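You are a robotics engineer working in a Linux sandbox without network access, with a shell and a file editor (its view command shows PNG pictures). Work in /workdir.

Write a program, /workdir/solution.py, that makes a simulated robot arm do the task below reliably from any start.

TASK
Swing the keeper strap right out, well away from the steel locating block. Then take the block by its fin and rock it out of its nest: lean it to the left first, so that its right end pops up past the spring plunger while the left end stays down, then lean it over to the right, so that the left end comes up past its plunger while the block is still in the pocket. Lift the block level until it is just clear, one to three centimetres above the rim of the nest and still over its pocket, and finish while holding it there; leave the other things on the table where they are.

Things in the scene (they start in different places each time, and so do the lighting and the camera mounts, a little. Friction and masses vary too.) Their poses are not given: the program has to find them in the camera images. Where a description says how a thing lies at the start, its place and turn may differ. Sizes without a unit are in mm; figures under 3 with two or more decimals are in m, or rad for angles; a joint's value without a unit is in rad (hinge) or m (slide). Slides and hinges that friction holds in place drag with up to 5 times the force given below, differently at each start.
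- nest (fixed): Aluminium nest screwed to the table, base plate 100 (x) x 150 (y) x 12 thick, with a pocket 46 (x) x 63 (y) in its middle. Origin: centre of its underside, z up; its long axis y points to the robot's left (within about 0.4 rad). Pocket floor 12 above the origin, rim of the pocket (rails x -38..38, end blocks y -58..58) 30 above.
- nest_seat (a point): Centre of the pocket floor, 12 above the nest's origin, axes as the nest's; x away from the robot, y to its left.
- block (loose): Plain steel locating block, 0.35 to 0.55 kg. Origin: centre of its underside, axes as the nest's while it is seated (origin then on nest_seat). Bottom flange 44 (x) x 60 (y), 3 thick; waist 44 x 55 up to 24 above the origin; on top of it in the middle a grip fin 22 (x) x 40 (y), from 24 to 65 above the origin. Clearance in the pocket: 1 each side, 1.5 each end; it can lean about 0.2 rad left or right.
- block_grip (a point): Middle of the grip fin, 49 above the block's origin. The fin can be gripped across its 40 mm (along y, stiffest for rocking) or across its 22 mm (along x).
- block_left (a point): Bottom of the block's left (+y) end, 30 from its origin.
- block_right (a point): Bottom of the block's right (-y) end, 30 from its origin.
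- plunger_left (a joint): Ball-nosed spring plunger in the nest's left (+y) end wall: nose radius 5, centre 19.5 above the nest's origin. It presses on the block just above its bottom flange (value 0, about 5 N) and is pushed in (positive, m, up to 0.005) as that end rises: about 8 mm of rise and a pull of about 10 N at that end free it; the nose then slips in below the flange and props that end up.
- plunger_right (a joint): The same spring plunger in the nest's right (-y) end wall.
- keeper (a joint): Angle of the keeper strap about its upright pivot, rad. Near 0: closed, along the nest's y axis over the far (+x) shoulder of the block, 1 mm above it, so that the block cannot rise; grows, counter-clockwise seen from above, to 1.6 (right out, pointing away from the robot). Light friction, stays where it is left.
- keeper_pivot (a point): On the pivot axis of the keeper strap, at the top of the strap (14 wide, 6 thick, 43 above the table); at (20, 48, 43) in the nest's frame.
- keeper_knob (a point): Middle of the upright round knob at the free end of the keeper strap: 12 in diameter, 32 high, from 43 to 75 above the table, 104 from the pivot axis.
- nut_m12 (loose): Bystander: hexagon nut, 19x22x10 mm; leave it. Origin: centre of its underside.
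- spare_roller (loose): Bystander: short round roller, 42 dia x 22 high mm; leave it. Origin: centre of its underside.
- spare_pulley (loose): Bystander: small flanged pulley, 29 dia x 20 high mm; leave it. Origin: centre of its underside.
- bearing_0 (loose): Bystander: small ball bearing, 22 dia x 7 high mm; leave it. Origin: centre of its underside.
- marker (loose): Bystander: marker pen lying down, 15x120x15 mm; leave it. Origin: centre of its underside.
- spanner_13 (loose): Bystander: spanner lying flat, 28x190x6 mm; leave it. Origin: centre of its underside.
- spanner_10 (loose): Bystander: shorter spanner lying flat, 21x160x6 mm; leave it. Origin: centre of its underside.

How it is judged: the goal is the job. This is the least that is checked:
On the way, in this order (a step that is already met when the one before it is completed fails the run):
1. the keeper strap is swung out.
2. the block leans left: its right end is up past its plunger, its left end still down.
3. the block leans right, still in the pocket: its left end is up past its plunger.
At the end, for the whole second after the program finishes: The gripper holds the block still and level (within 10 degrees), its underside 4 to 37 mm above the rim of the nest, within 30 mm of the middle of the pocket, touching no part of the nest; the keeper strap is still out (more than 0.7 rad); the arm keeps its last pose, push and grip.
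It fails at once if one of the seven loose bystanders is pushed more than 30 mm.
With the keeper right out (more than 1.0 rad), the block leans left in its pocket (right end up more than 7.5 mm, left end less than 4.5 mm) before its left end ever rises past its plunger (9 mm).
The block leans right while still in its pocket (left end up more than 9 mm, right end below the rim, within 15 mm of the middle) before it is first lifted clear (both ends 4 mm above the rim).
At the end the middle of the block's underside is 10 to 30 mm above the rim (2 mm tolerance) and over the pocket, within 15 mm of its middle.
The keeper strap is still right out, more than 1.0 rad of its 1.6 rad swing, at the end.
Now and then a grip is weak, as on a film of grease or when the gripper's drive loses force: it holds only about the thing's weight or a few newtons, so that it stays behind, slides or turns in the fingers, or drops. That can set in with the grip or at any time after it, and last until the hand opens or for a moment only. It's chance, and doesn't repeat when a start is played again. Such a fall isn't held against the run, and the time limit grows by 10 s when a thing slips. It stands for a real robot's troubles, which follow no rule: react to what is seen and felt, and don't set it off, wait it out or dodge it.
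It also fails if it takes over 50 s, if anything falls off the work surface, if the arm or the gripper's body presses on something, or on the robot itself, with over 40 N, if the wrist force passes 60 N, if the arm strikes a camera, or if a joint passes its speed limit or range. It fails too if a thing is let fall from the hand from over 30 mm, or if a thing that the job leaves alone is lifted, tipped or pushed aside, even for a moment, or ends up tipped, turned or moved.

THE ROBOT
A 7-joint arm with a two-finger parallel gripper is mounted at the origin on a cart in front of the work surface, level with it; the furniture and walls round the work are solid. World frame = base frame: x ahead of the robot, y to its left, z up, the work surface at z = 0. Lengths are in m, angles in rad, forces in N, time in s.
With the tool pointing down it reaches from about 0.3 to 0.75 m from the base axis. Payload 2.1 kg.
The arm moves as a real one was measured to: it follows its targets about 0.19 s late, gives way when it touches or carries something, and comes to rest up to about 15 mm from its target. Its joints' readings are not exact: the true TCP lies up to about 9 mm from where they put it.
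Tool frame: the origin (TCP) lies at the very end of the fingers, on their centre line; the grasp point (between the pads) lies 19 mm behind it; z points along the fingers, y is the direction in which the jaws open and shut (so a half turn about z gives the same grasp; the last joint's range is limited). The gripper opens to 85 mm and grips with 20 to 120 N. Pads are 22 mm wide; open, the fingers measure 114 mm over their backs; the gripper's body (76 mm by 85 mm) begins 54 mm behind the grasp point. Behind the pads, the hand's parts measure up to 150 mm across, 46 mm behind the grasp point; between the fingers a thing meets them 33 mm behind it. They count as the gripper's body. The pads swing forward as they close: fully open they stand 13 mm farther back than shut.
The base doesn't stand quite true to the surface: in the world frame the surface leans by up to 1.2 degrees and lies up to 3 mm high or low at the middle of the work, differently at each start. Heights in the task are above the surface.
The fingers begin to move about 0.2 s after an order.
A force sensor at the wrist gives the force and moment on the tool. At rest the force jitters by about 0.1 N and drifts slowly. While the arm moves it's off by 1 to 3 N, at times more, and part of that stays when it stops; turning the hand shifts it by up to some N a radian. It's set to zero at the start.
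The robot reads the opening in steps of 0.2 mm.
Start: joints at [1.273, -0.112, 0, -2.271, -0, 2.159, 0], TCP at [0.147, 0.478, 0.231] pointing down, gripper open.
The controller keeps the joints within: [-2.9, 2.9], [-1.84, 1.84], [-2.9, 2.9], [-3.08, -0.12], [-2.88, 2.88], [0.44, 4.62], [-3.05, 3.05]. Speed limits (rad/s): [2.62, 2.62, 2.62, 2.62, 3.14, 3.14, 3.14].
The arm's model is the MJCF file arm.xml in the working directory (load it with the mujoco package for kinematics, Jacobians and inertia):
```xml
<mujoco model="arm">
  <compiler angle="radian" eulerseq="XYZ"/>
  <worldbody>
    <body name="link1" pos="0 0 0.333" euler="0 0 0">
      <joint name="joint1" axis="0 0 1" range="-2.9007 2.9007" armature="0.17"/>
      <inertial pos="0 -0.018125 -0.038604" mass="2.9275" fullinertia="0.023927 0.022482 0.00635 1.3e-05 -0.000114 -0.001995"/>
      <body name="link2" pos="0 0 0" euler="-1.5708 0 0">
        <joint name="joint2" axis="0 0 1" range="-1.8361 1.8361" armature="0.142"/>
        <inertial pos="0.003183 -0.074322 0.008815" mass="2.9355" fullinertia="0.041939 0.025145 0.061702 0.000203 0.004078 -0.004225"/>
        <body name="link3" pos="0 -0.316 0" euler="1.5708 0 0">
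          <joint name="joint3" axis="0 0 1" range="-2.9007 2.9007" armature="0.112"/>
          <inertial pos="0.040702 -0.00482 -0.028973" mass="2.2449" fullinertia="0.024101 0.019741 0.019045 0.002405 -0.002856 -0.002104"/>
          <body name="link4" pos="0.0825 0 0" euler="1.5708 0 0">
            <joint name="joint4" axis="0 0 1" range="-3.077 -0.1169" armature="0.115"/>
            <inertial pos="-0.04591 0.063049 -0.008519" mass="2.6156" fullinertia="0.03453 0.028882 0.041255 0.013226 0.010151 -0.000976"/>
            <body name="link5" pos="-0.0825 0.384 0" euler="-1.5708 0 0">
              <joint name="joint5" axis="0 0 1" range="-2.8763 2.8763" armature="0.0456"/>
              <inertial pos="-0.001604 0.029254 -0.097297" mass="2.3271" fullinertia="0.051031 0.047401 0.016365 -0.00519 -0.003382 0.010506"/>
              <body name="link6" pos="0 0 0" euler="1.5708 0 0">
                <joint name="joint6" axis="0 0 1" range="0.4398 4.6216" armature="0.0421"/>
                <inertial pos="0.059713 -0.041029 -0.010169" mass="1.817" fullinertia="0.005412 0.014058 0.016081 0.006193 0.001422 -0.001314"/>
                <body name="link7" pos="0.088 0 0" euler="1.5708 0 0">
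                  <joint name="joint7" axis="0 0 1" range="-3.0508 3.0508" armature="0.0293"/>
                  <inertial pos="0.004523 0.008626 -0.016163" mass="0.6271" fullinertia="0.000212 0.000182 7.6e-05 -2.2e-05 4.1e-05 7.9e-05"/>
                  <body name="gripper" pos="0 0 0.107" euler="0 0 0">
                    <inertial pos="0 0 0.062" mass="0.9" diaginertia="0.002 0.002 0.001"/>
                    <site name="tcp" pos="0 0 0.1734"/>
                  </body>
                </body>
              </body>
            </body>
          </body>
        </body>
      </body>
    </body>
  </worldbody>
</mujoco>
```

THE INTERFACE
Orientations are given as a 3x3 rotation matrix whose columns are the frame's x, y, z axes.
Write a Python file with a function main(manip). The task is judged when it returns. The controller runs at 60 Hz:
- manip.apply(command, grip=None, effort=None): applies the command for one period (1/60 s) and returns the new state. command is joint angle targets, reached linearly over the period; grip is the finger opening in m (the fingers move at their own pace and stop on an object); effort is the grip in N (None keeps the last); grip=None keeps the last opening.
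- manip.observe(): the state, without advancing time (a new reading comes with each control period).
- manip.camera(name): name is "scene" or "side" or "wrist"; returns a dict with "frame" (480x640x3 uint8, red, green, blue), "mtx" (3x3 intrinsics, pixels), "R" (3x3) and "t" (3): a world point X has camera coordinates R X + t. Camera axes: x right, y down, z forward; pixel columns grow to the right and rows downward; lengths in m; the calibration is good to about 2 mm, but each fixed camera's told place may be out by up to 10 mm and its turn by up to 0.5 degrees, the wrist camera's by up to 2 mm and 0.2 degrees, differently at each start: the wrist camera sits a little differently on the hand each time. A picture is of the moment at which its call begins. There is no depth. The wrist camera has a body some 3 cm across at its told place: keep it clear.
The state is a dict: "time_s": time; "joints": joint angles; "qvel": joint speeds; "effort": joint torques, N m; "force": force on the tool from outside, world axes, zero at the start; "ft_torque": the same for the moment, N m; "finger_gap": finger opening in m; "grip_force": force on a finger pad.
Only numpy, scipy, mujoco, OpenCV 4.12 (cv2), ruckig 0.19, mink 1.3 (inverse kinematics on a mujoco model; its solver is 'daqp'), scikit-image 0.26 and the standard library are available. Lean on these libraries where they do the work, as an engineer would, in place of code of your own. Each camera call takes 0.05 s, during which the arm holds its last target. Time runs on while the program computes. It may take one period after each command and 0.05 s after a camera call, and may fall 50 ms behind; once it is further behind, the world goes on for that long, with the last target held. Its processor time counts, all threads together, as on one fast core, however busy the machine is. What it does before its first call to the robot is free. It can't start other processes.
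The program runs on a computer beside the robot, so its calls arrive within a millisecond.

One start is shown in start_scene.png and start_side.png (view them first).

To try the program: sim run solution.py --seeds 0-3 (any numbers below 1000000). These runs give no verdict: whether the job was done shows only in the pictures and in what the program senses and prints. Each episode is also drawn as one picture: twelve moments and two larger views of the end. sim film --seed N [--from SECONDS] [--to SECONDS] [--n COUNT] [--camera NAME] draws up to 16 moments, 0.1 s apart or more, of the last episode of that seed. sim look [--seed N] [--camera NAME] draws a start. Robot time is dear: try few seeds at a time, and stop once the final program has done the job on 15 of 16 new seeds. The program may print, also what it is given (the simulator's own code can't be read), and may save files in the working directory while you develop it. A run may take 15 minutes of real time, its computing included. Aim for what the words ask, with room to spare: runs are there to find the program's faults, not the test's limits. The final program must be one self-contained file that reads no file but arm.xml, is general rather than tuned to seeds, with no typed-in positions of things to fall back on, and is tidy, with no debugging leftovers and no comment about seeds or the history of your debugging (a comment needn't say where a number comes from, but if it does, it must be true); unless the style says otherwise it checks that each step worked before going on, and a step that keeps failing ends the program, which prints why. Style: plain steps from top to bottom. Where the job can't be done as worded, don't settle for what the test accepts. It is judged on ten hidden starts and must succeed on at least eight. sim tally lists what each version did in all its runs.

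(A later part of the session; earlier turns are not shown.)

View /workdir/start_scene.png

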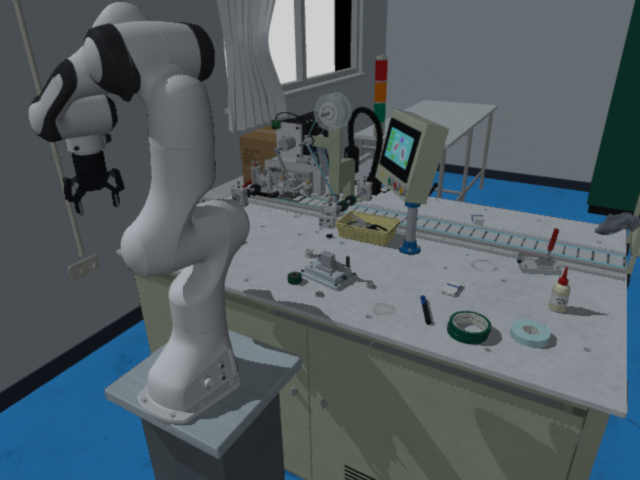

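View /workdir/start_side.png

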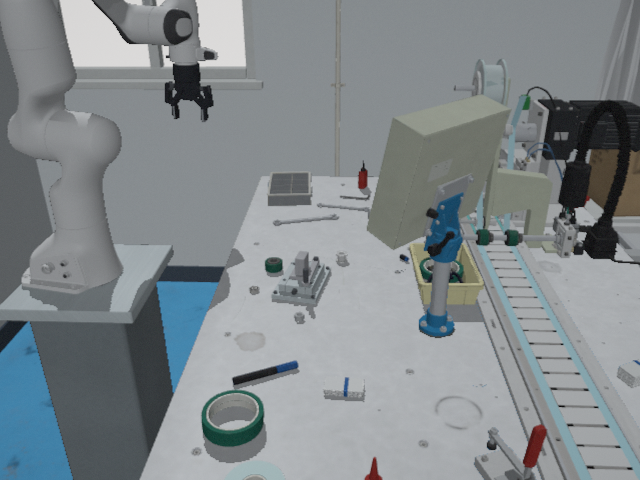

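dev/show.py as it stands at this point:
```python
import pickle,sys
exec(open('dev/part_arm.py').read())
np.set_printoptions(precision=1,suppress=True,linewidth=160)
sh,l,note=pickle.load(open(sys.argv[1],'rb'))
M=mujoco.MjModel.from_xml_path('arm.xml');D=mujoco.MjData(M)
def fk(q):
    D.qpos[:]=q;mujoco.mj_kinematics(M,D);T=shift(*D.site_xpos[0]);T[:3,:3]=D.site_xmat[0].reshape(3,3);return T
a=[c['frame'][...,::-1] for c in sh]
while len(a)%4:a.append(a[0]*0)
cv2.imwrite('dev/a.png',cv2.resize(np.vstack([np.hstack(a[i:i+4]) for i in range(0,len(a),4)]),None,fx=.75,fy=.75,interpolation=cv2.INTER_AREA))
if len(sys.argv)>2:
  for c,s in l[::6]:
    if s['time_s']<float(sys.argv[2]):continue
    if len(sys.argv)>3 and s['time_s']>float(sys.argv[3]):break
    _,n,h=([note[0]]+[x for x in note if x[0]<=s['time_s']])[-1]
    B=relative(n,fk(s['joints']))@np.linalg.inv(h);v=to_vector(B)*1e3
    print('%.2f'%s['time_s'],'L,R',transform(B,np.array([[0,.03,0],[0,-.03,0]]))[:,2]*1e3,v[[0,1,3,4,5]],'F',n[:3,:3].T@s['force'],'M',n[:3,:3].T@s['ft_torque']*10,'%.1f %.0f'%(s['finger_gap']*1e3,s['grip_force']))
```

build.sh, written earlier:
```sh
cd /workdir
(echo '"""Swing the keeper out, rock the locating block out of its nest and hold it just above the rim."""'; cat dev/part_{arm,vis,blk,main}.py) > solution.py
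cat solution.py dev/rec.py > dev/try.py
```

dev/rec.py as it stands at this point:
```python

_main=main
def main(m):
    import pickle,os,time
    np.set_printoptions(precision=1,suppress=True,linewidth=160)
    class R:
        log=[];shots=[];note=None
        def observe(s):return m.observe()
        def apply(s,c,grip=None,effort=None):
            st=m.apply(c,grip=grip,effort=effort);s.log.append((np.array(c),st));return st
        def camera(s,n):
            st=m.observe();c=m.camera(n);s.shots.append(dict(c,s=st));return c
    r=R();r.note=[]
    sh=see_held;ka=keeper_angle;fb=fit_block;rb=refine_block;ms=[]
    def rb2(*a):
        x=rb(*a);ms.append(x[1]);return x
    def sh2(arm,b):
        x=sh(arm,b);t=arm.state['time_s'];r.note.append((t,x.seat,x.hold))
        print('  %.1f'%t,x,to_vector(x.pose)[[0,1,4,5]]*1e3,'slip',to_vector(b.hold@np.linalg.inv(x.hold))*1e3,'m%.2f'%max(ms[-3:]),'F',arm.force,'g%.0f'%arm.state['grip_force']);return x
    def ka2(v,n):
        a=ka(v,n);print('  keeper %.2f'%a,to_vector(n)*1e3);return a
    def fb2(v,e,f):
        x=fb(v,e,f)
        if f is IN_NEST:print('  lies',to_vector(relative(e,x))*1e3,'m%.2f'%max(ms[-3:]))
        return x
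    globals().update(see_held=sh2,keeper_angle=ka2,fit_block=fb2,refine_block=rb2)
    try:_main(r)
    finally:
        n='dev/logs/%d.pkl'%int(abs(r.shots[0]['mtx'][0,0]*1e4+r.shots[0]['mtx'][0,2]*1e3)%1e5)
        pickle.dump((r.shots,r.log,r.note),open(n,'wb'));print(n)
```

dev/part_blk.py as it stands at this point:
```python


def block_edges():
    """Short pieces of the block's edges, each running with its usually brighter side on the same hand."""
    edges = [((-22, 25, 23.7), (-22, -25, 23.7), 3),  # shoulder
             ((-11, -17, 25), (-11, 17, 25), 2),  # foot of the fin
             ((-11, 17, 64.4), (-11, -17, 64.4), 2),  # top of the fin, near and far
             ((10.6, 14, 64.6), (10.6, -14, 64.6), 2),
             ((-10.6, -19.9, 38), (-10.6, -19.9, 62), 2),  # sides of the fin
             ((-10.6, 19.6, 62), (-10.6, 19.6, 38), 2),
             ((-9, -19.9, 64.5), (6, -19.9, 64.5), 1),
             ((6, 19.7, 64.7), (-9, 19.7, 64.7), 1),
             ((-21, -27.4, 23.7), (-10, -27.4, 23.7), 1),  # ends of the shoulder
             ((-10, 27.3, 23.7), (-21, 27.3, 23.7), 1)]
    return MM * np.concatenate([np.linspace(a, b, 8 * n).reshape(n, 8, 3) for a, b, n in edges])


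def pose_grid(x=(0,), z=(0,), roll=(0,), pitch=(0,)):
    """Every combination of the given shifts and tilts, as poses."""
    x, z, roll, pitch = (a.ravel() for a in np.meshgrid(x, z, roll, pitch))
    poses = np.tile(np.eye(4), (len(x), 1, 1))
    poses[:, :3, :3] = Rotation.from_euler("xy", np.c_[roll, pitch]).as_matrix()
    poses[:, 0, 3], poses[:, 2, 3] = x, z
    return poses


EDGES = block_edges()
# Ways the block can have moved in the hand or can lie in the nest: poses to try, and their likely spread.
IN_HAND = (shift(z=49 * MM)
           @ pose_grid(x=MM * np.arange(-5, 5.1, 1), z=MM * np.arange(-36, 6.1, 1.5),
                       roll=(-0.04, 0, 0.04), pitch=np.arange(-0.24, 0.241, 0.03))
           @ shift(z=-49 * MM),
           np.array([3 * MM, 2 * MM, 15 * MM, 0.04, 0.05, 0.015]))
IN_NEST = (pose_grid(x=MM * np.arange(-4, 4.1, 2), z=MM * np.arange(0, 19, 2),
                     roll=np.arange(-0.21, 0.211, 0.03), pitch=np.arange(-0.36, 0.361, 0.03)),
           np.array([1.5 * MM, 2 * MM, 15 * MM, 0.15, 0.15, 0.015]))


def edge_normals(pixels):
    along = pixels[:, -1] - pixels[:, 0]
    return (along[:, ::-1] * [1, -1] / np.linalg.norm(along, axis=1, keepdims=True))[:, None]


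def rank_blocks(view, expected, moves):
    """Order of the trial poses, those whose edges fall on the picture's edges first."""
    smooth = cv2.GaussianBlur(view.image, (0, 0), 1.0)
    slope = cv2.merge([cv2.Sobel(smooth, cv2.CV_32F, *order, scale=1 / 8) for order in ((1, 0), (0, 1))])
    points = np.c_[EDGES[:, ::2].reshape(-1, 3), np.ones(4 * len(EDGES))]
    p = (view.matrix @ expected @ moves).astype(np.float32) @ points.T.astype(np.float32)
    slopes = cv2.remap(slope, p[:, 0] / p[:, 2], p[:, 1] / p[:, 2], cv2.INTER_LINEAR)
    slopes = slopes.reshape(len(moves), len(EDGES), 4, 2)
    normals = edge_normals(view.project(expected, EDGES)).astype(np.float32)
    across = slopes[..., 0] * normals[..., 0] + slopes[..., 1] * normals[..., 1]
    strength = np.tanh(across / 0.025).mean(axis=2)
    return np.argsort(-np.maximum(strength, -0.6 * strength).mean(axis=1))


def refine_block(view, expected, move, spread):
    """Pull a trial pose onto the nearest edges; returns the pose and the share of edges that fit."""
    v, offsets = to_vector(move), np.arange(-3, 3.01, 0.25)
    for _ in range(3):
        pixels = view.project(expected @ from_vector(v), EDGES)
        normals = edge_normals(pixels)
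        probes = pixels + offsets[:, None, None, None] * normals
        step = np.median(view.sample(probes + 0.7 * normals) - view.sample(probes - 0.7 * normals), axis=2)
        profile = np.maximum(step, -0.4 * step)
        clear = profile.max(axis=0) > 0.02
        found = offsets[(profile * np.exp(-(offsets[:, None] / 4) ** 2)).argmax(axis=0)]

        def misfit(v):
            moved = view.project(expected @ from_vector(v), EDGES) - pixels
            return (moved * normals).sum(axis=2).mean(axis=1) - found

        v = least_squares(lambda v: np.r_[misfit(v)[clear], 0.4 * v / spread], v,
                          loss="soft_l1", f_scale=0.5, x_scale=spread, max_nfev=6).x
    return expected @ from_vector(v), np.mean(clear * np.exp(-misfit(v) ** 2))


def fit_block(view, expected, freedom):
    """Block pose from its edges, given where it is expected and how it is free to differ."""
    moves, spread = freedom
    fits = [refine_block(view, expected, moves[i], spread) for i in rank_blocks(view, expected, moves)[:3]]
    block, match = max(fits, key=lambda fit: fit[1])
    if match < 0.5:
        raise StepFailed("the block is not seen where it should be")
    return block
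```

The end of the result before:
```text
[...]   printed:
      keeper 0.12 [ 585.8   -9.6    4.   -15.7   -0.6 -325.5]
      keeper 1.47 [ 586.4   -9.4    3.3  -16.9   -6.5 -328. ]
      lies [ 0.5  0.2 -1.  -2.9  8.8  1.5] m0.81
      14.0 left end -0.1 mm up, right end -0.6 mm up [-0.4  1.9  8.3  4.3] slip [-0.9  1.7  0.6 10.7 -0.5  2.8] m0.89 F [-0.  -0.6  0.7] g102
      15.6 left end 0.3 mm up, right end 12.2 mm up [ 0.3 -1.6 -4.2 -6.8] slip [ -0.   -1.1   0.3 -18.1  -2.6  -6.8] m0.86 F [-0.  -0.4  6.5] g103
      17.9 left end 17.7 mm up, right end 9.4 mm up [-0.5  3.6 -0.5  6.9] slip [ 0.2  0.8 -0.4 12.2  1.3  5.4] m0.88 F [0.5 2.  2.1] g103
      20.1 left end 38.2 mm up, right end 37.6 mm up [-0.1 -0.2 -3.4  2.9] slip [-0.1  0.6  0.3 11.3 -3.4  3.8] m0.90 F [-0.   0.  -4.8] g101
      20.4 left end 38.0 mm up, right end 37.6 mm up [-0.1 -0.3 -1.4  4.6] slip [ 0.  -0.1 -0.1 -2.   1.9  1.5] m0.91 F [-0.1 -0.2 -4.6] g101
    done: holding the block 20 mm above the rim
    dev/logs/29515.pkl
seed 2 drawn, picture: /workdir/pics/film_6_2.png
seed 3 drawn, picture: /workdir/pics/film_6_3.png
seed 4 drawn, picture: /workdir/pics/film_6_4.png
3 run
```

```bash
cd /workdir && sed -i "s/abs(r.shots\[0\]\['mtx'\]\[0,0\]\*1e4+r.shots\[0\]\['mtx'\]\[0,2\]\*1e3)/abs(r.shots[0]['t'].sum()*1e9)/" dev/rec.py && python dev/show.py dev/logs/29515.pkl 13.0; sim film --seed 3 --from 13.8 --to 20.4 --n 12 --camera wrist
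```

View /workdir/dev/a.png

View /workdir/pics/film_6_3.png

```text
13.07 L,R [2.4 1.9] [-1.1  1.6  7.6  9.   4.1] F [-0.   1.2 -0.4] M [ 1.2 -0.  -0.1] 54.1 0
13.18 L,R [-0.1 -0.5] [-0.8  1.8  7.8  9.   4.2] F [ 0.1  1.2 -0.4] M [ 1.1 -0.2 -0.2] 54.1 0
13.28 L,R [-0.5 -1. ] [-0.8  1.9  7.8  9.   4.2] F [-0.1  1.2  0.3] M [ 1.  -0.1 -0.1] 54.1 0
13.38 L,R [-0.5 -1. ] [-0.7  1.9  7.8  9.   4.2] F [-0.1  1.2  0.5] M [ 1.2 -0.2 -0.2] 54.1 0
13.47 L,R [-0.5 -1. ] [-0.7  1.9  7.8  9.   4.2] F [-0.   1.2  0.3] M [ 1.1 -0.4 -0.1] 54.1 0
13.57 L,R [-0.5 -1. ] [-0.8  1.9  7.8  9.   4.2] F [-0.2  1.1 -0. ] M [ 1.1 -0.1 -0.1] 54.1 0
13.68 L,R [-0.5 -1. ] [-0.7  1.9  7.8  9.   4.2] F [-0.2  1.2  0.1] M [ 1.2 -0.2 -0.3] 45.7 0
13.78 L,R [ 0.2 -0.3] [-0.3  2.   8.   7.8  4.2] F [ 0.5  0.8 -3.3] M [ 1.3 -3.3 -0.1] 38.9 101
13.88 L,R [-0.1 -0.6] [-0.4  1.9  7.9  8.3  4.2] F [0.1 0.6 0.4] M [1.2 0.2 0.1] 38.9 102
14.03 L,R [-0.1 -0.6] [-0.4  1.9  7.9  8.3  4.2] F [0.  0.5 0.8] M [ 0.8  0.2 -0. ] 38.9 102
14.12 L,R [-0.2 -0.6] [-0.4  1.9  7.9  8.3  4.2] F [-0.6  0.6  2.9] M [ 1.6  2.1 -0.1] 38.9 102
14.22 L,R [-0.2 -0.6] [-0.5  1.8  6.7  8.2  4.2] F [-0.2  1.2  4. ] M [4.6 1.8 0.1] 38.9 103
14.32 L,R [-0.3 -0.4] [-0.4  1.8  1.9  7.2  4.1] F [-0.3  0.9  4.1] M [4.8 1.7 0.1] 38.9 103
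14.43 L,R [-0.3  0.2] [-0.4  1.8 -8.6  6.8  3.9] F [-0.2  0.5  4.6] M [6.  2.5 0.2] 38.9 103
14.53 L,R [-0.4  1.1] [ -0.4   1.8 -24.3   6.7   3.6] F [-0.3  0.5  4.4] M [7.3 2.4 0.3] 38.9 102
14.62 L,R [-0.4  2.3] [ -0.3   1.8 -45.4   5.8   3.3] F [-0.6  1.3  4.7] M [6.7 2.6 0.1] 38.9 103
14.72 L,R [-0.4  3.9] [ -0.3   1.9 -70.8   4.2   2.9] F [-0.5  1.5  3.7] M [6.1 2.  0.1] 38.9 103
14.82 L,R [-0.4  5.4] [ -0.2   1.9 -96.8   2.7   2.1] F [-0.1  1.4  4. ] M [ 6.4  2.5 -0.1] 38.9 103
14.93 L,R [-0.4  6.8] [  -0.2    1.9 -120.7    1.6    1.2] F [-0.3  2.2  3.8] M [ 7.   2.5 -0.3] 38.9 103
15.03 L,R [-0.4  8.1] [  -0.1    1.6 -142.4    0.7    0.5] F [-0.2  2.   3.9] M [ 5.8  2.4 -0.3] 38.9 103
15.12 L,R [-0.3  9.3] [  -0.     0.7 -161.1    0.2    0.1] F [-0.4  2.4  3.8] M [ 5.2  2.4 -0.4] 38.9 103
15.22 L,R [-0.3 10.1] [   0.    -0.1 -173.8   -0.1   -0.3] F [-0.4  2.1  3.9] M [ 3.5  2.  -0.5] 38.9 103
15.32 L,R [-0.2 10.6] [   0.1   -0.6 -181.1   -0.4   -0.3] F [-0.2  2.1  3.8] M [ 1.7  1.4 -0.2] 38.9 103
15.43 L,R [ 0.2 11.1] [   0.3   -0.6 -183.    -0.8   -0.2] F [-1.1  1.5  7.1] M [-2.5  3.7 -0.7] 38.9 103
15.53 L,R [ 0.3 11.2] [   0.4   -0.6 -183.    -1.    -0.3] F [-0.   0.6  6.7] M [-4.3  0.5  0.1] 38.9 103
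15.68 L,R [ 0.3 12.2] [   0.3   -1.6 -201.    -4.2   -6.8] F [0.1 0.6 6.7] M [-4.3  0.   0.3] 38.9 103
15.78 L,R [ 0.4 12.4] [   0.4   -1.5 -200.9   -4.4   -6.9] F [0.2 0.5 3.7] M [-2.4 -0.3  0.5] 38.9 103
15.88 L,R [ 0.5 12.5] [   0.5   -1.6 -200.9   -4.6   -7.1] F [-0.4  1.3  2.1] M [ 1.8  1.4 -0.1] 38.9 103
15.97 L,R [ 0.6 12.5] [   0.6   -1.6 -199.9   -4.4   -7.2] F [-1.   1.4  1.7] M [ 1.2  2.4 -0.4] 38.9 102
16.07 L,R [ 0.9 12.5] [   0.6   -1.6 -193.6   -3.1   -7.2] F [-1.2  1.1  1.9] M [-0.   3.  -0.6] 38.9 102
16.18 L,R [ 1.6 12.3] [   0.6   -1.5 -180.4   -2.3   -6.9] F [-1.5  1.7  2.1] M [-1.   3.6 -0.8] 38.9 103
16.27 L,R [ 2.6 12.3] [   0.5   -1.4 -162.4   -2.4   -6.3] F [-1.4  1.6  2.3] M [-0.9  3.6 -0.5] 38.9 103
16.38 L,R [ 3.9 12.3] [   0.5   -1.3 -139.9   -2.8   -6. ] F [-1.5  1.4  2.5] M [-0.8  3.8 -0.7] 38.9 103
16.48 L,R [ 5.5 12.3] [   0.4   -1.2 -113.7   -2.9   -5.6] F [-1.6  1.3  3.3] M [-0.3  3.9 -0.3] 38.9 102
16.57 L,R [ 7.2 12.3] [  0.4  -1.2 -85.3  -2.8  -5.1] F [-0.9  0.6  3.1] M [-0.7  4.5 -0.4] 38.9 103
16.68 L,R [ 9.  12.3] [  0.4  -1.1 -55.4  -2.6  -4.5] F [-1.2  0.5  3.8] M [-0.9  4.7 -0.4] 38.9 103
16.77 L,R [10.8 12.3] [  0.5  -1.2 -24.7  -2.7  -3.9] F [-1.4  1.7  1.7] M [2.1 4.7 0.4] 38.9 103
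16.88 L,R [12.4 12.1] [ 0.5 -1.1  4.7 -2.5 -2.7] F [-1.6  0.8  4.1] M [-2.9  4.6 -0.1] 38.9 103
16.98 L,R [14. 12.] [ 0.4 -1.1 32.4 -2.2 -2.7] F [-1.4  0.   4.6] M [-3.6  4.8 -0.1] 38.9 103
17.07 L,R [15.5 12. ] [ 0.4 -1.1 57.8 -1.8 -2.2] F [-1.4  0.4  4.8] M [-3.5  4.8 -0.1] 38.9 103
17.18 L,R [16.7 12. ] [ 0.3 -1.1 79.7 -1.7 -1.5] F [-1.7 -0.2  4.9] M [-4.6  5.  -0.1] 38.9 103
17.27 L,R [17.7 11.9] [ 0.3 -1.  97.2 -1.6 -0.9] F [-1.4 -0.5  5. ] M [-4.5  4.8  0.1] 38.9 103
17.38 L,R [18.4 11.8] [  0.2  -0.4 110.5  -1.6  -0.6] F [-1.5  0.8  4.9] M [-1.6  4.7  0.1] 38.9 103
17.48 L,R [18.5 11.3] [  0.1   1.2 120.3  -2.4   0.1] F [ 0.6  2.7 -0.3] M [ 4.1 -1.  -0.2] 38.9 102
17.57 L,R [17.6 10.1] [ -0.7   2.7 125.5  -1.5   1.3] F [0.3 2.1 4.6] M [ 5.3  0.7 -0.2] 38.9 103
17.68 L,R [17.6 10. ] [ -0.7   2.8 126.3  -1.4   1.5] F [-0.   2.8  2.4] M [6.8 1.2 0.2] 38.9 103
17.77 L,R [17.6 10. ] [ -0.7   2.8 126.3  -1.4   1.5] F [-0.1  3.   2.3] M [7.2 1.3 0.2] 38.9 103
17.93 L,R [17.7  9.4] [ -0.5   3.6 138.5  -0.5   6.9] F [-0.3  3.4  2.2] M [8.2 1.7 0.1] 38.9 103
18.02 L,R [17.7  9.4] [ -0.5   3.6 138.5  -0.5   6.9] F [-0.5  3.3  1.8] M [7.9 2.2 0.3] 38.9 103
18.12 L,R [17.7  9.7] [ -0.4   3.4 134.2  -0.5   6.9] F [0.2 3.8 0.1] M [ 9.4  0.5 -0.1] 38.9 103
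18.23 L,R [17.3 10.7] [ -0.3   2.2 111.3  -0.8   6.8] F [ 0.2  3.3 -1. ] M [ 7.5  0.  -0.4] 38.9 102
18.32 L,R [15.9 11.5] [-0.2  0.9 73.4 -0.4  5.3] F [ 0.1  1.8 -2.4] M [ 2.1 -0.6 -0. ] 38.9 102
18.43 L,R [14.1 12. ] [-0.3 -0.4 35.4  1.   1.7] F [ 0.2  2.2 -4.2] M [ 3.7 -1.  -0.2] 38.9 101
18.52 L,R [13.3 12.7] [-0.4 -0.5  9.6  1.8 -0. ] F [ 0.   2.4 -5.4] M [ 4.5 -0.4  0. ] 38.9 101
18.62 L,R [14.7 14.8] [ 0.2 -0.5 -0.9  1.  -0.7] F [-0.4  2.2 -4.9] M [ 3.3  0.1 -0.2] 38.9 101
18.73 L,R [16.7 16.8] [ 0.9 -0.5 -1.3 -0.3 -0.9] F [-0.4  1.7 -4.7] M [ 3.4  0.7 -0.3] 38.9 101
18.82 L,R [18.1 18.2] [ 0.9 -0.8 -1.6 -0.3 -1.3] F [-0.2  1.1 -5. ] M [ 1.4 -0.2 -0.4] 38.9 101
18.93 L,R [19.1 19.3] [ 1.2 -1.4 -1.9 -0.6 -2.3] F [-0.2  1.  -4.5] M [ 1.1 -0.1 -0.1] 38.9 101
19.02 L,R [20.4 20.5] [ 1.1 -1.6 -2.2 -0.4 -2.5] F [-0.1  1.1 -4.7] M [ 1.2 -0.3 -0.2] 38.9 101
19.12 L,R [22.5 22.6] [ 0.9 -1.6 -2.5  0.1 -2.2] F [-0.2  0.9 -5.2] M [ 1.3 -0.3 -0.2] 38.9 101
19.23 L,R [26.  26.2] [ 0.7 -1.3 -2.7 -0.2 -1.7] F [-0.4  1.  -4.9] M [ 1.3 -0.1 -0.1] 38.9 101
19.32 L,R [30.5 30.7] [ 0.7 -1.1 -2.6 -1.1 -1.1] F [ 0.3  0.7 -4.2] M [ 1.4 -0.3 -0.2] 38.9 101
19.43 L,R [34.6 34.8] [ 0.7 -1.1 -2.7 -1.6 -0.9] F [-0.5  0.8 -4.5] M [ 1.5 -0.1 -0.1] 38.9 101
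19.52 L,R [36.9 37.1] [ 0.5 -1.3 -3.  -1.2 -0.5] F [-0.3  1.  -4.3] M [ 1.3 -0.4 -0.1] 38.9 101
19.62 L,R [37.5 37.7] [ 0.2 -1.3 -3.  -0.5 -0.8] F [ 0.   1.3 -4.3] M [ 1.4 -0.2 -0.2] 38.9 101
19.73 L,R [37.5 37.6] [ 0.1 -1.2 -2.6 -0.1 -1.5] F [-0.3  1.  -4.6] M [ 1.2 -0.2 -0.2] 38.9 101
19.82 L,R [37.5 37.6] [ 0.1 -1.1 -2.2  0.1 -1.7] F [-0.2  1.1 -4.5] M [ 1.2 -0.3 -0.2] 38.9 101
19.93 L,R [37.5 37.6] [ 0.  -1.  -2.2  0.  -1.2] F [-0.3  1.3 -4.7] M [ 1.4 -0.1 -0. ] 38.9 101
20.02 L,R [37.5 37.6] [-0.  -0.8 -2.2  0.  -1. ] F [-0.1  1.3 -4.6] M [ 1.4 -0.2 -0.2] 38.9 101
20.18 L,R [38.2 37.6] [-0.1 -0.2  9.1 -3.4  3. ] F [-0.1  1.2 -4.6] M [ 1.4 -0.2 -0.2] 38.9 101
20.27 L,R [38.2 37.6] [-0.1 -0.2  9.1 -3.4  3.2] F [-0.2  1.2 -4.6] M [ 1.4 -0.3 -0.3] 38.9 101
picture: /workdir/pics/part_0_3.png
```

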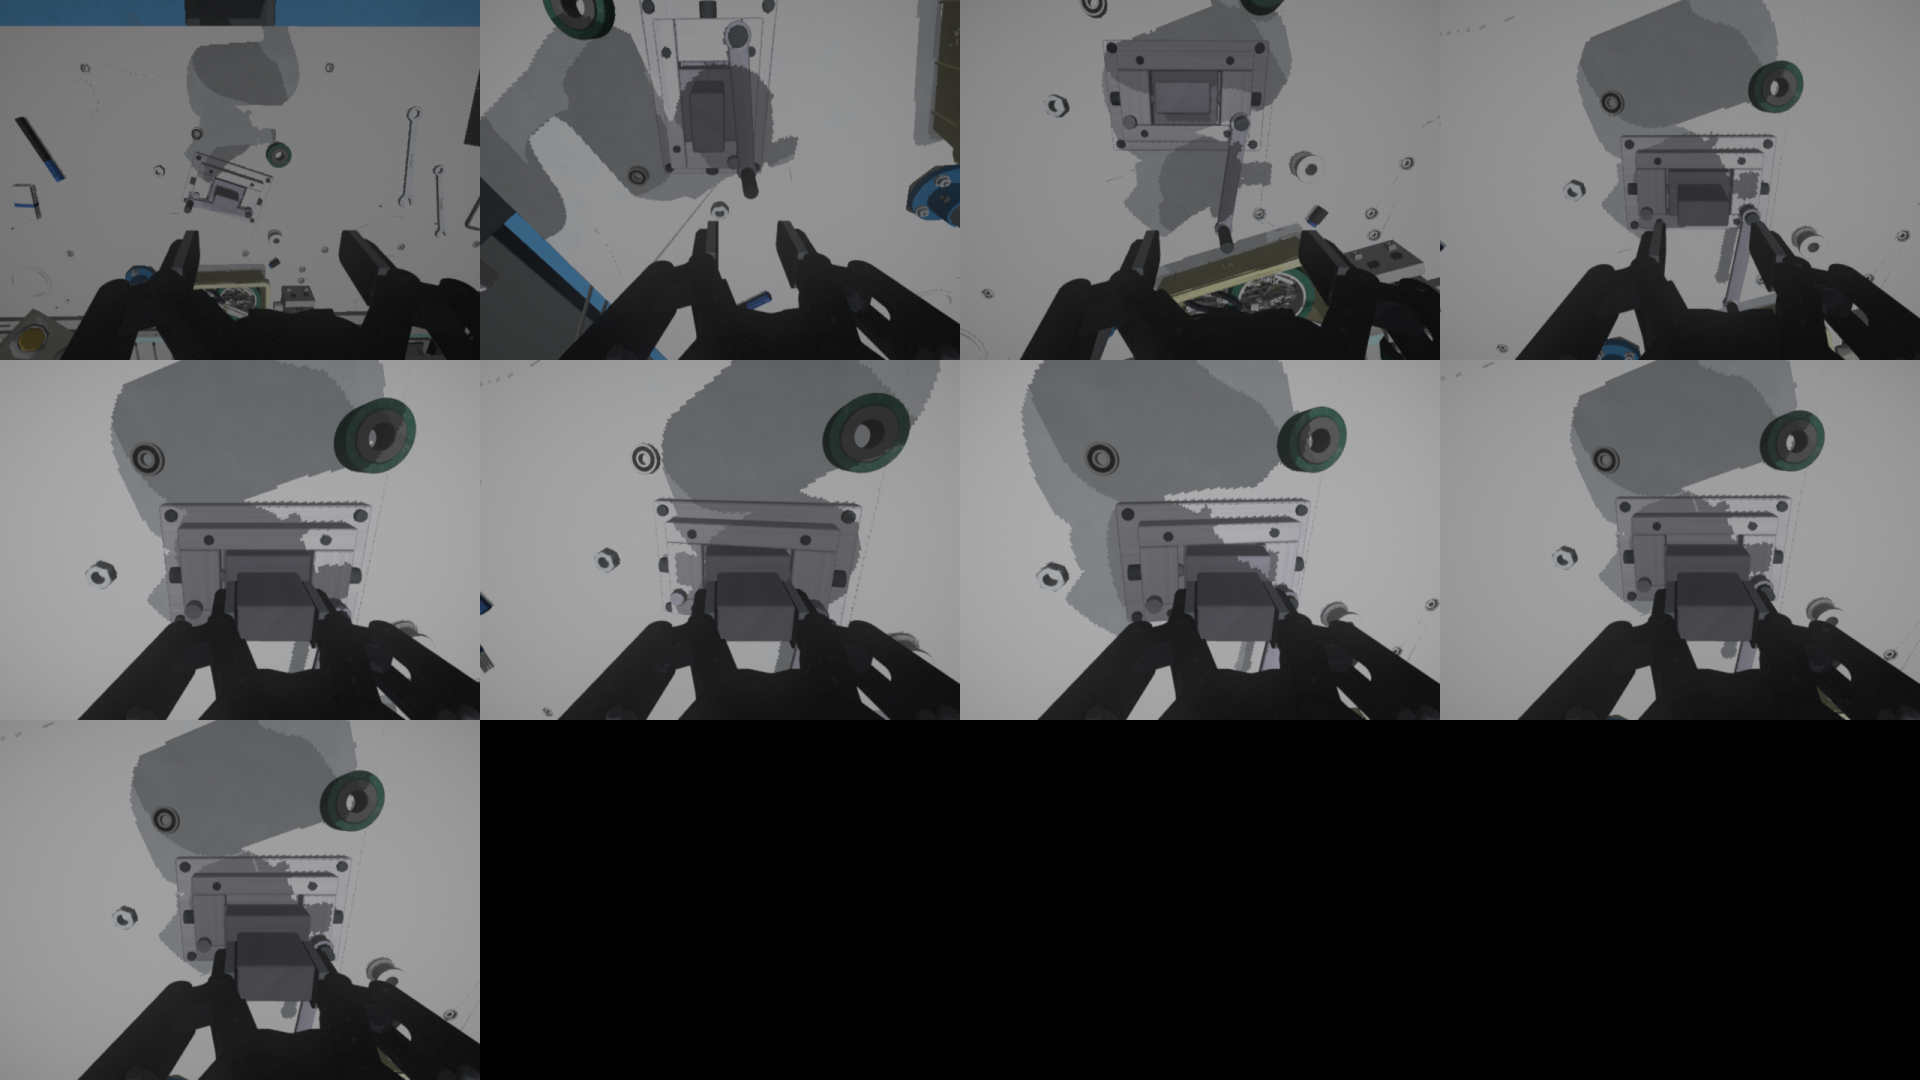

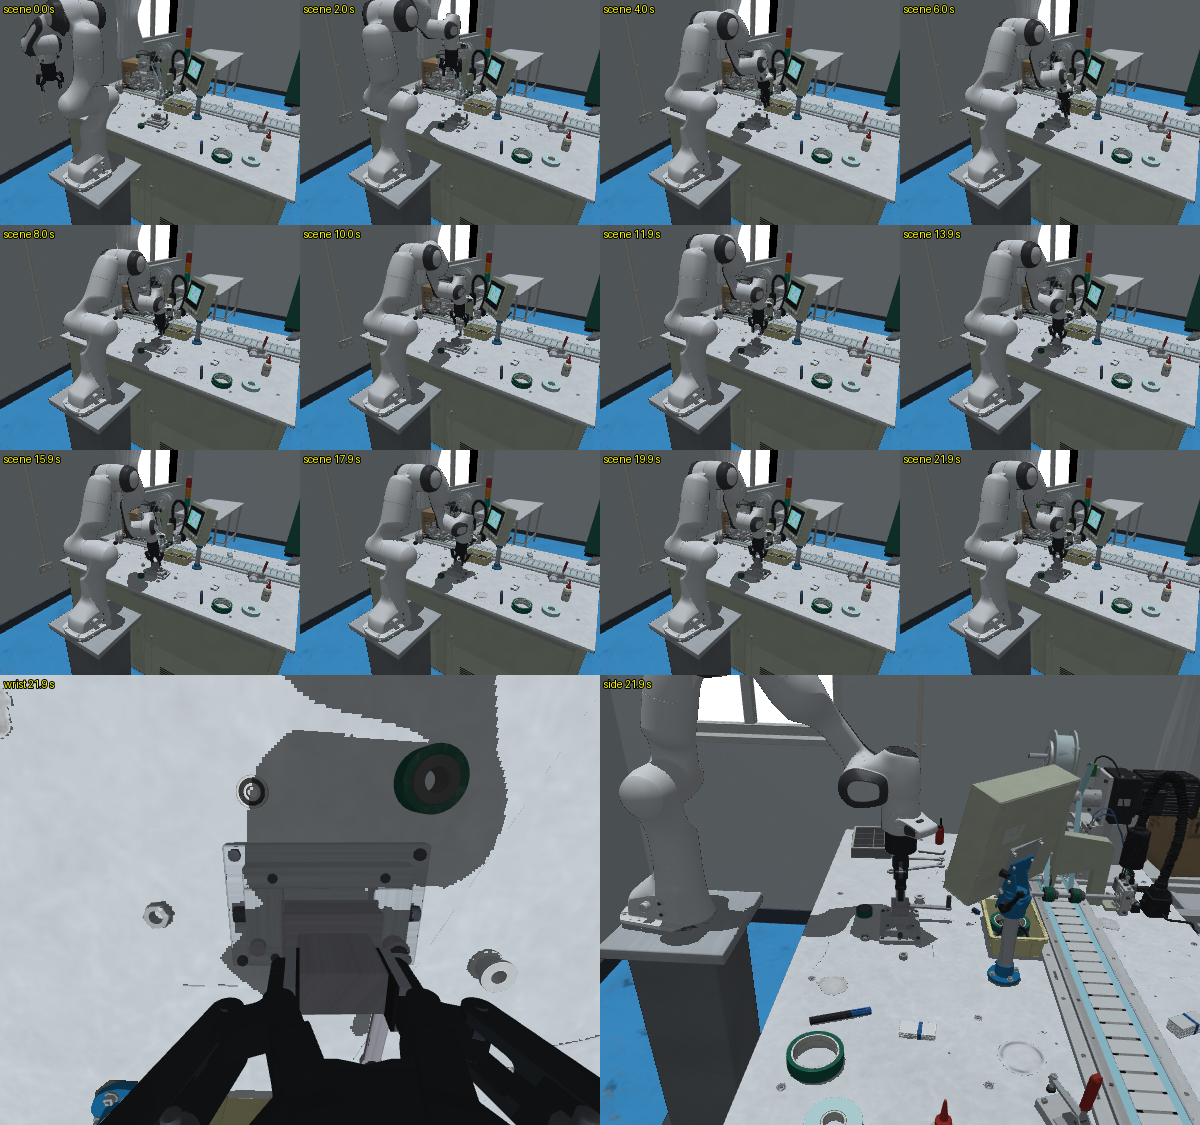

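```bash
cd /workdir && python - <<'E'
s=open('dev/part_blk.py').read()
s=s.replace("if match < 0.5:","if match < 0.45:")
open('dev/part_blk.py','w').write(s)
s=open('dev/rec.py').read()
s=s.replace("            st=m.apply(c,grip=grip,effort=effort)","""            F=globals().get('FAULT')
            if F:
                if grip==0.0:
                    s.n=getattr(s,'n',0)+1
                    if F[0]*60<s.n<F[1]*60 and not getattr(s,'over',0):grip=F[2]
                elif getattr(s,'n',0):s.over=1
            st=m.apply(c,grip=grip,effort=effort)""")
open('dev/rec.py','w').write(s)
E
bash dev/build.sh
(cat dev/try.py; echo 'FAULT=(2.4,99,.0402)')>dev/fa.py; (cat dev/try.py; echo 'FAULT=(6.0,99,.0405)')>dev/fb.py; (cat dev/try.py; echo 'FAULT=(0,99,.043)')>dev/fc.py
sim run dev/fa.py --seeds 0; sim run dev/fb.py --seeds 14; sim run dev/fc.py --seeds 25
```

```text
seed 0: ran (32.74 s, 0.39 s of it while the program computed)
  peaks (forces smoothed over 0.04 s; joint_speed as a share of its limit): {'wrist_N': 7.87, 'joint_speed': 0.63}
  printed:
      keeper 0.02 [ 621.    46.2    7.    -0.1   -7.9 -377.9]
      keeper 1.47 [ 622.5   47.3    5.9   -5.   -13.7 -380.8]
      lies [ -0.1  -0.8   2.5  -6.7 -13.6  -4.3] m0.81
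      14.0 left end -0.4 mm up, right end 0.7 mm up [ -0.6   0.6   1.1 -12.8] slip [ -0.6   1.3  -2.3 -10.9  14.7  -8.4] m0.81 F [-0.4 -0.6  2.1] g104
      15.7 left end -1.7 mm up, right end 11.2 mm up [ 0.  -1.7  2.8 -6.4] slip [  0.1  -1.9  -0.5 -35.5   3.9  -6.3] m0.87 F [0.9 0.1 3.2] g104
      17.9 left end 19.1 mm up, right end 8.0 mm up [-0.7  4.5 -7.8 18.9] slip [-0.2  3.4  0.  63.2 -6.4 18.3] m0.88 F [ 0.5  1.4 -3.9] g4
      20.2 left end 11.6 mm up, right end 13.0 mm up [ -0.2  -2.8 -10.6  79.5] slip [ -0.8  -1.9 -25.9 -20.  -10.1  80.7] m0.52 F [0.2 0.1 0.4] g0
    block: the block is not seen where it should be
      20.4 left end 11.3 mm up, right end 12.0 mm up [ -0.1  -1.9  -6.1 100. ] slip [ -0.6  -1.  -26.5  -9.7  -5.6 100.9] m0.55 F [0.3 0.1 0.2] g0
      lies [   1.5   -0.7    4.7 -227.9   17.8   13.1] m0.72
      24.8 left end -0.2 mm up, right end 16.6 mm up [ 0.2 -1.9  1.7 14.1] slip [ -1.4  -1.9   3.1 -55.3 -15.7  -1.3] m0.78 F [-1.3 -1.   1. ] g101
      26.4 left end 1.6 mm up, right end 11.7 mm up [ 0.1 -0.5 -0.7  6.1] slip [-0.1  0.7  0.3 13.5 -1.3  5.3] m0.77 F [-1.6 -1.2  7.6] g104
      28.8 left end 17.9 mm up, right end 9.9 mm up [  0.3   2.5 -12.5   6.6] slip [  0.2   0.5   0.3   8.4 -10.2   6.7] m0.84 F [-1.5  2.2 -3.9] g101
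      31.1 left end 36.8 mm up, right end 36.7 mm up [-0.1 -0.  11.1 -0.8] slip [-0.2  0.1 -0.5 -0.  10.7 -0.2] m0.83 F [ 0.1  0.3 -4.8] g101
      31.3 left end 36.9 mm up, right end 36.9 mm up [ 0.  -0.   4.5 -6.1] slip [ 0.2 -0.1  0.2 -0.3 -6.6 -5.4] m0.86 F [ 0.1  0.4 -4.8] g101
    done: holding the block 19 mm above the rim
    dev/logs/57078.pkl
seed 0 drawn, picture: /workdir/pics/film_7_0.png
1 run
seed 14: ran (21.95 s, 0.3 s of it while the program computed)
  peaks (forces smoothed over 0.04 s; joint_speed as a share of its limit): {'wrist_N': 10.24, 'joint_speed': 0.49}
  printed:
      keeper 0.12 [615.    3.6   4.7 -18.3  -5.3 296.6]
      keeper 1.47 [615.6   4.5   4.3 -25.4 -21.4 293.7]
      lies [ -0.4  -1.6   2.3 -30.8  -0.3  -1.9] m0.80
      14.1 left end 0.1 mm up, right end 0.7 mm up [ 0.6  1.6  1.7 -1.9] slip [ 1.   3.3 -1.8 20.   2.   0.1] m0.90 F [ 0.2 -0.3  2.1] g105
      15.8 left end -0.4 mm up, right end 11.2 mm up [ 1.1 -0.2 -2.6 -7. ] slip [  0.   -0.8  -0.  -14.7   0.7  -7.1] m0.85 F [-1.5  2.5  6.9] g106
      18.0 left end 17.7 mm up, right end 10.1 mm up [-1.4  2.7  5.9 -0.1] slip [-0.3  0.   0.1  0.7  3.  -2.3] m0.87 F [-0.5  2.8 -1.2] g105
      20.3 left end 40.7 mm up, right end 39.1 mm up [ 0.2  0.3 -8.5 17.8] slip [ 0.1  1.2  0.8 29.6 -8.  18.8] m0.91 F [ 0.2 -0.1 -5.1] g7
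      20.6 left end 40.6 mm up, right end 39.0 mm up [ 0.3  0.3 -8.5 16.5] slip [ 0.1 -0.1 -0.1 -1.7 -0.  -1.6] m0.92 F [ 0.2 -0.2 -4.9] g7
    done: holding the block 22 mm above the rim
    dev/logs/47459.pkl
seed 14 drawn, picture: /workdir/pics/film_8_14.png
1 run
seed 25: ran (31.74 s, 0.39 s of it while the program computed)
  peaks (forces smoothed over 0.04 s; joint_speed as a share of its limit): {'wrist_N': 13.81, 'joint_speed': 0.49}
  printed:
    keeper: too few of the nest's screw heads are in sight
      keeper 0.08 [ 507.7 -218.7    6.1  -17.8    3.1  -93.7]
      keeper 1.38 [ 509.8 -219.8    5.3  -24.9    4.1  -96.9]
      lies [-0.6 -0.2  2.1 -5.6 17.9  0.9] m0.76
      17.9 left end 6.7 mm up, right end 5.3 mm up [ -1.9   1.  -13.6   9.9] slip [ -1.3   1.1   3.9  28.8 -31.6   9.1] m0.67 F [0.1 0.  0.1] g0
      19.5 left end 0.4 mm up, right end 7.0 mm up [ 1.   3.5 28.  -0.7] slip [ 1.1  3.7 -2.1 68.9 27.5  2.2] m0.78 F [-5.8  2.   8.7] g9
    block: it did not lean left (left end 0.4 mm up, right end 7.0 mm up)
      19.5 left end 0.3 mm up, right end 7.0 mm up [ 0.9  3.5 30.  -1.1] slip [ 1.   3.6 -2.1 67.8 29.5  2.1] m0.79 F [-5.8  2.   8.7] g9
      lies [ -2.2  -1.1  13.7 -44.7 -29.9  -2.6] m0.66
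      23.9 left end -2.0 mm up, right end -1.0 mm up [ 1.2  0.9 25.6 -2.3] slip [  2.9   2.6 -15.2  28.1  55.5   1.1] m0.81 F [-0.3  0.4  2.8] g103
      25.6 left end -1.7 mm up, right end 9.6 mm up [-0.1  0.3 17.7 -3.1] slip [-0.4 -0.5 -0.3 -9.  18.6 -2.1] m0.85 F [0.7 1.9 3.4] g103
      27.8 left end 16.8 mm up, right end 8.7 mm up [-0.9  2.7  1.9 -5.3] slip [ 0.4  0.7 -0.7 10.1 -0.8 -6.4] m0.83 F [-0.   1.2 -3.3] g102
      30.1 left end 37.5 mm up, right end 37.4 mm up [-0.8 -0.6  5.5  0.8] slip [-0.1  0.1 -0.2  2.6  5.2  1.6] m0.85 F [-0.2  0.  -4.6] g102
      30.3 left end 38.1 mm up, right end 38.3 mm up [-0.7 -0.9  3.3 -0.6] slip [-0.3 -0.4  0.5 -3.5 -1.6 -1.8] m0.80 F [-0.1  0.1 -4.7] g102
    done: holding the block 20 mm above the rim
    dev/logs/60305.pkl
seed 25 drawn, picture: /workdir/pics/film_9_25.png
1 run
```

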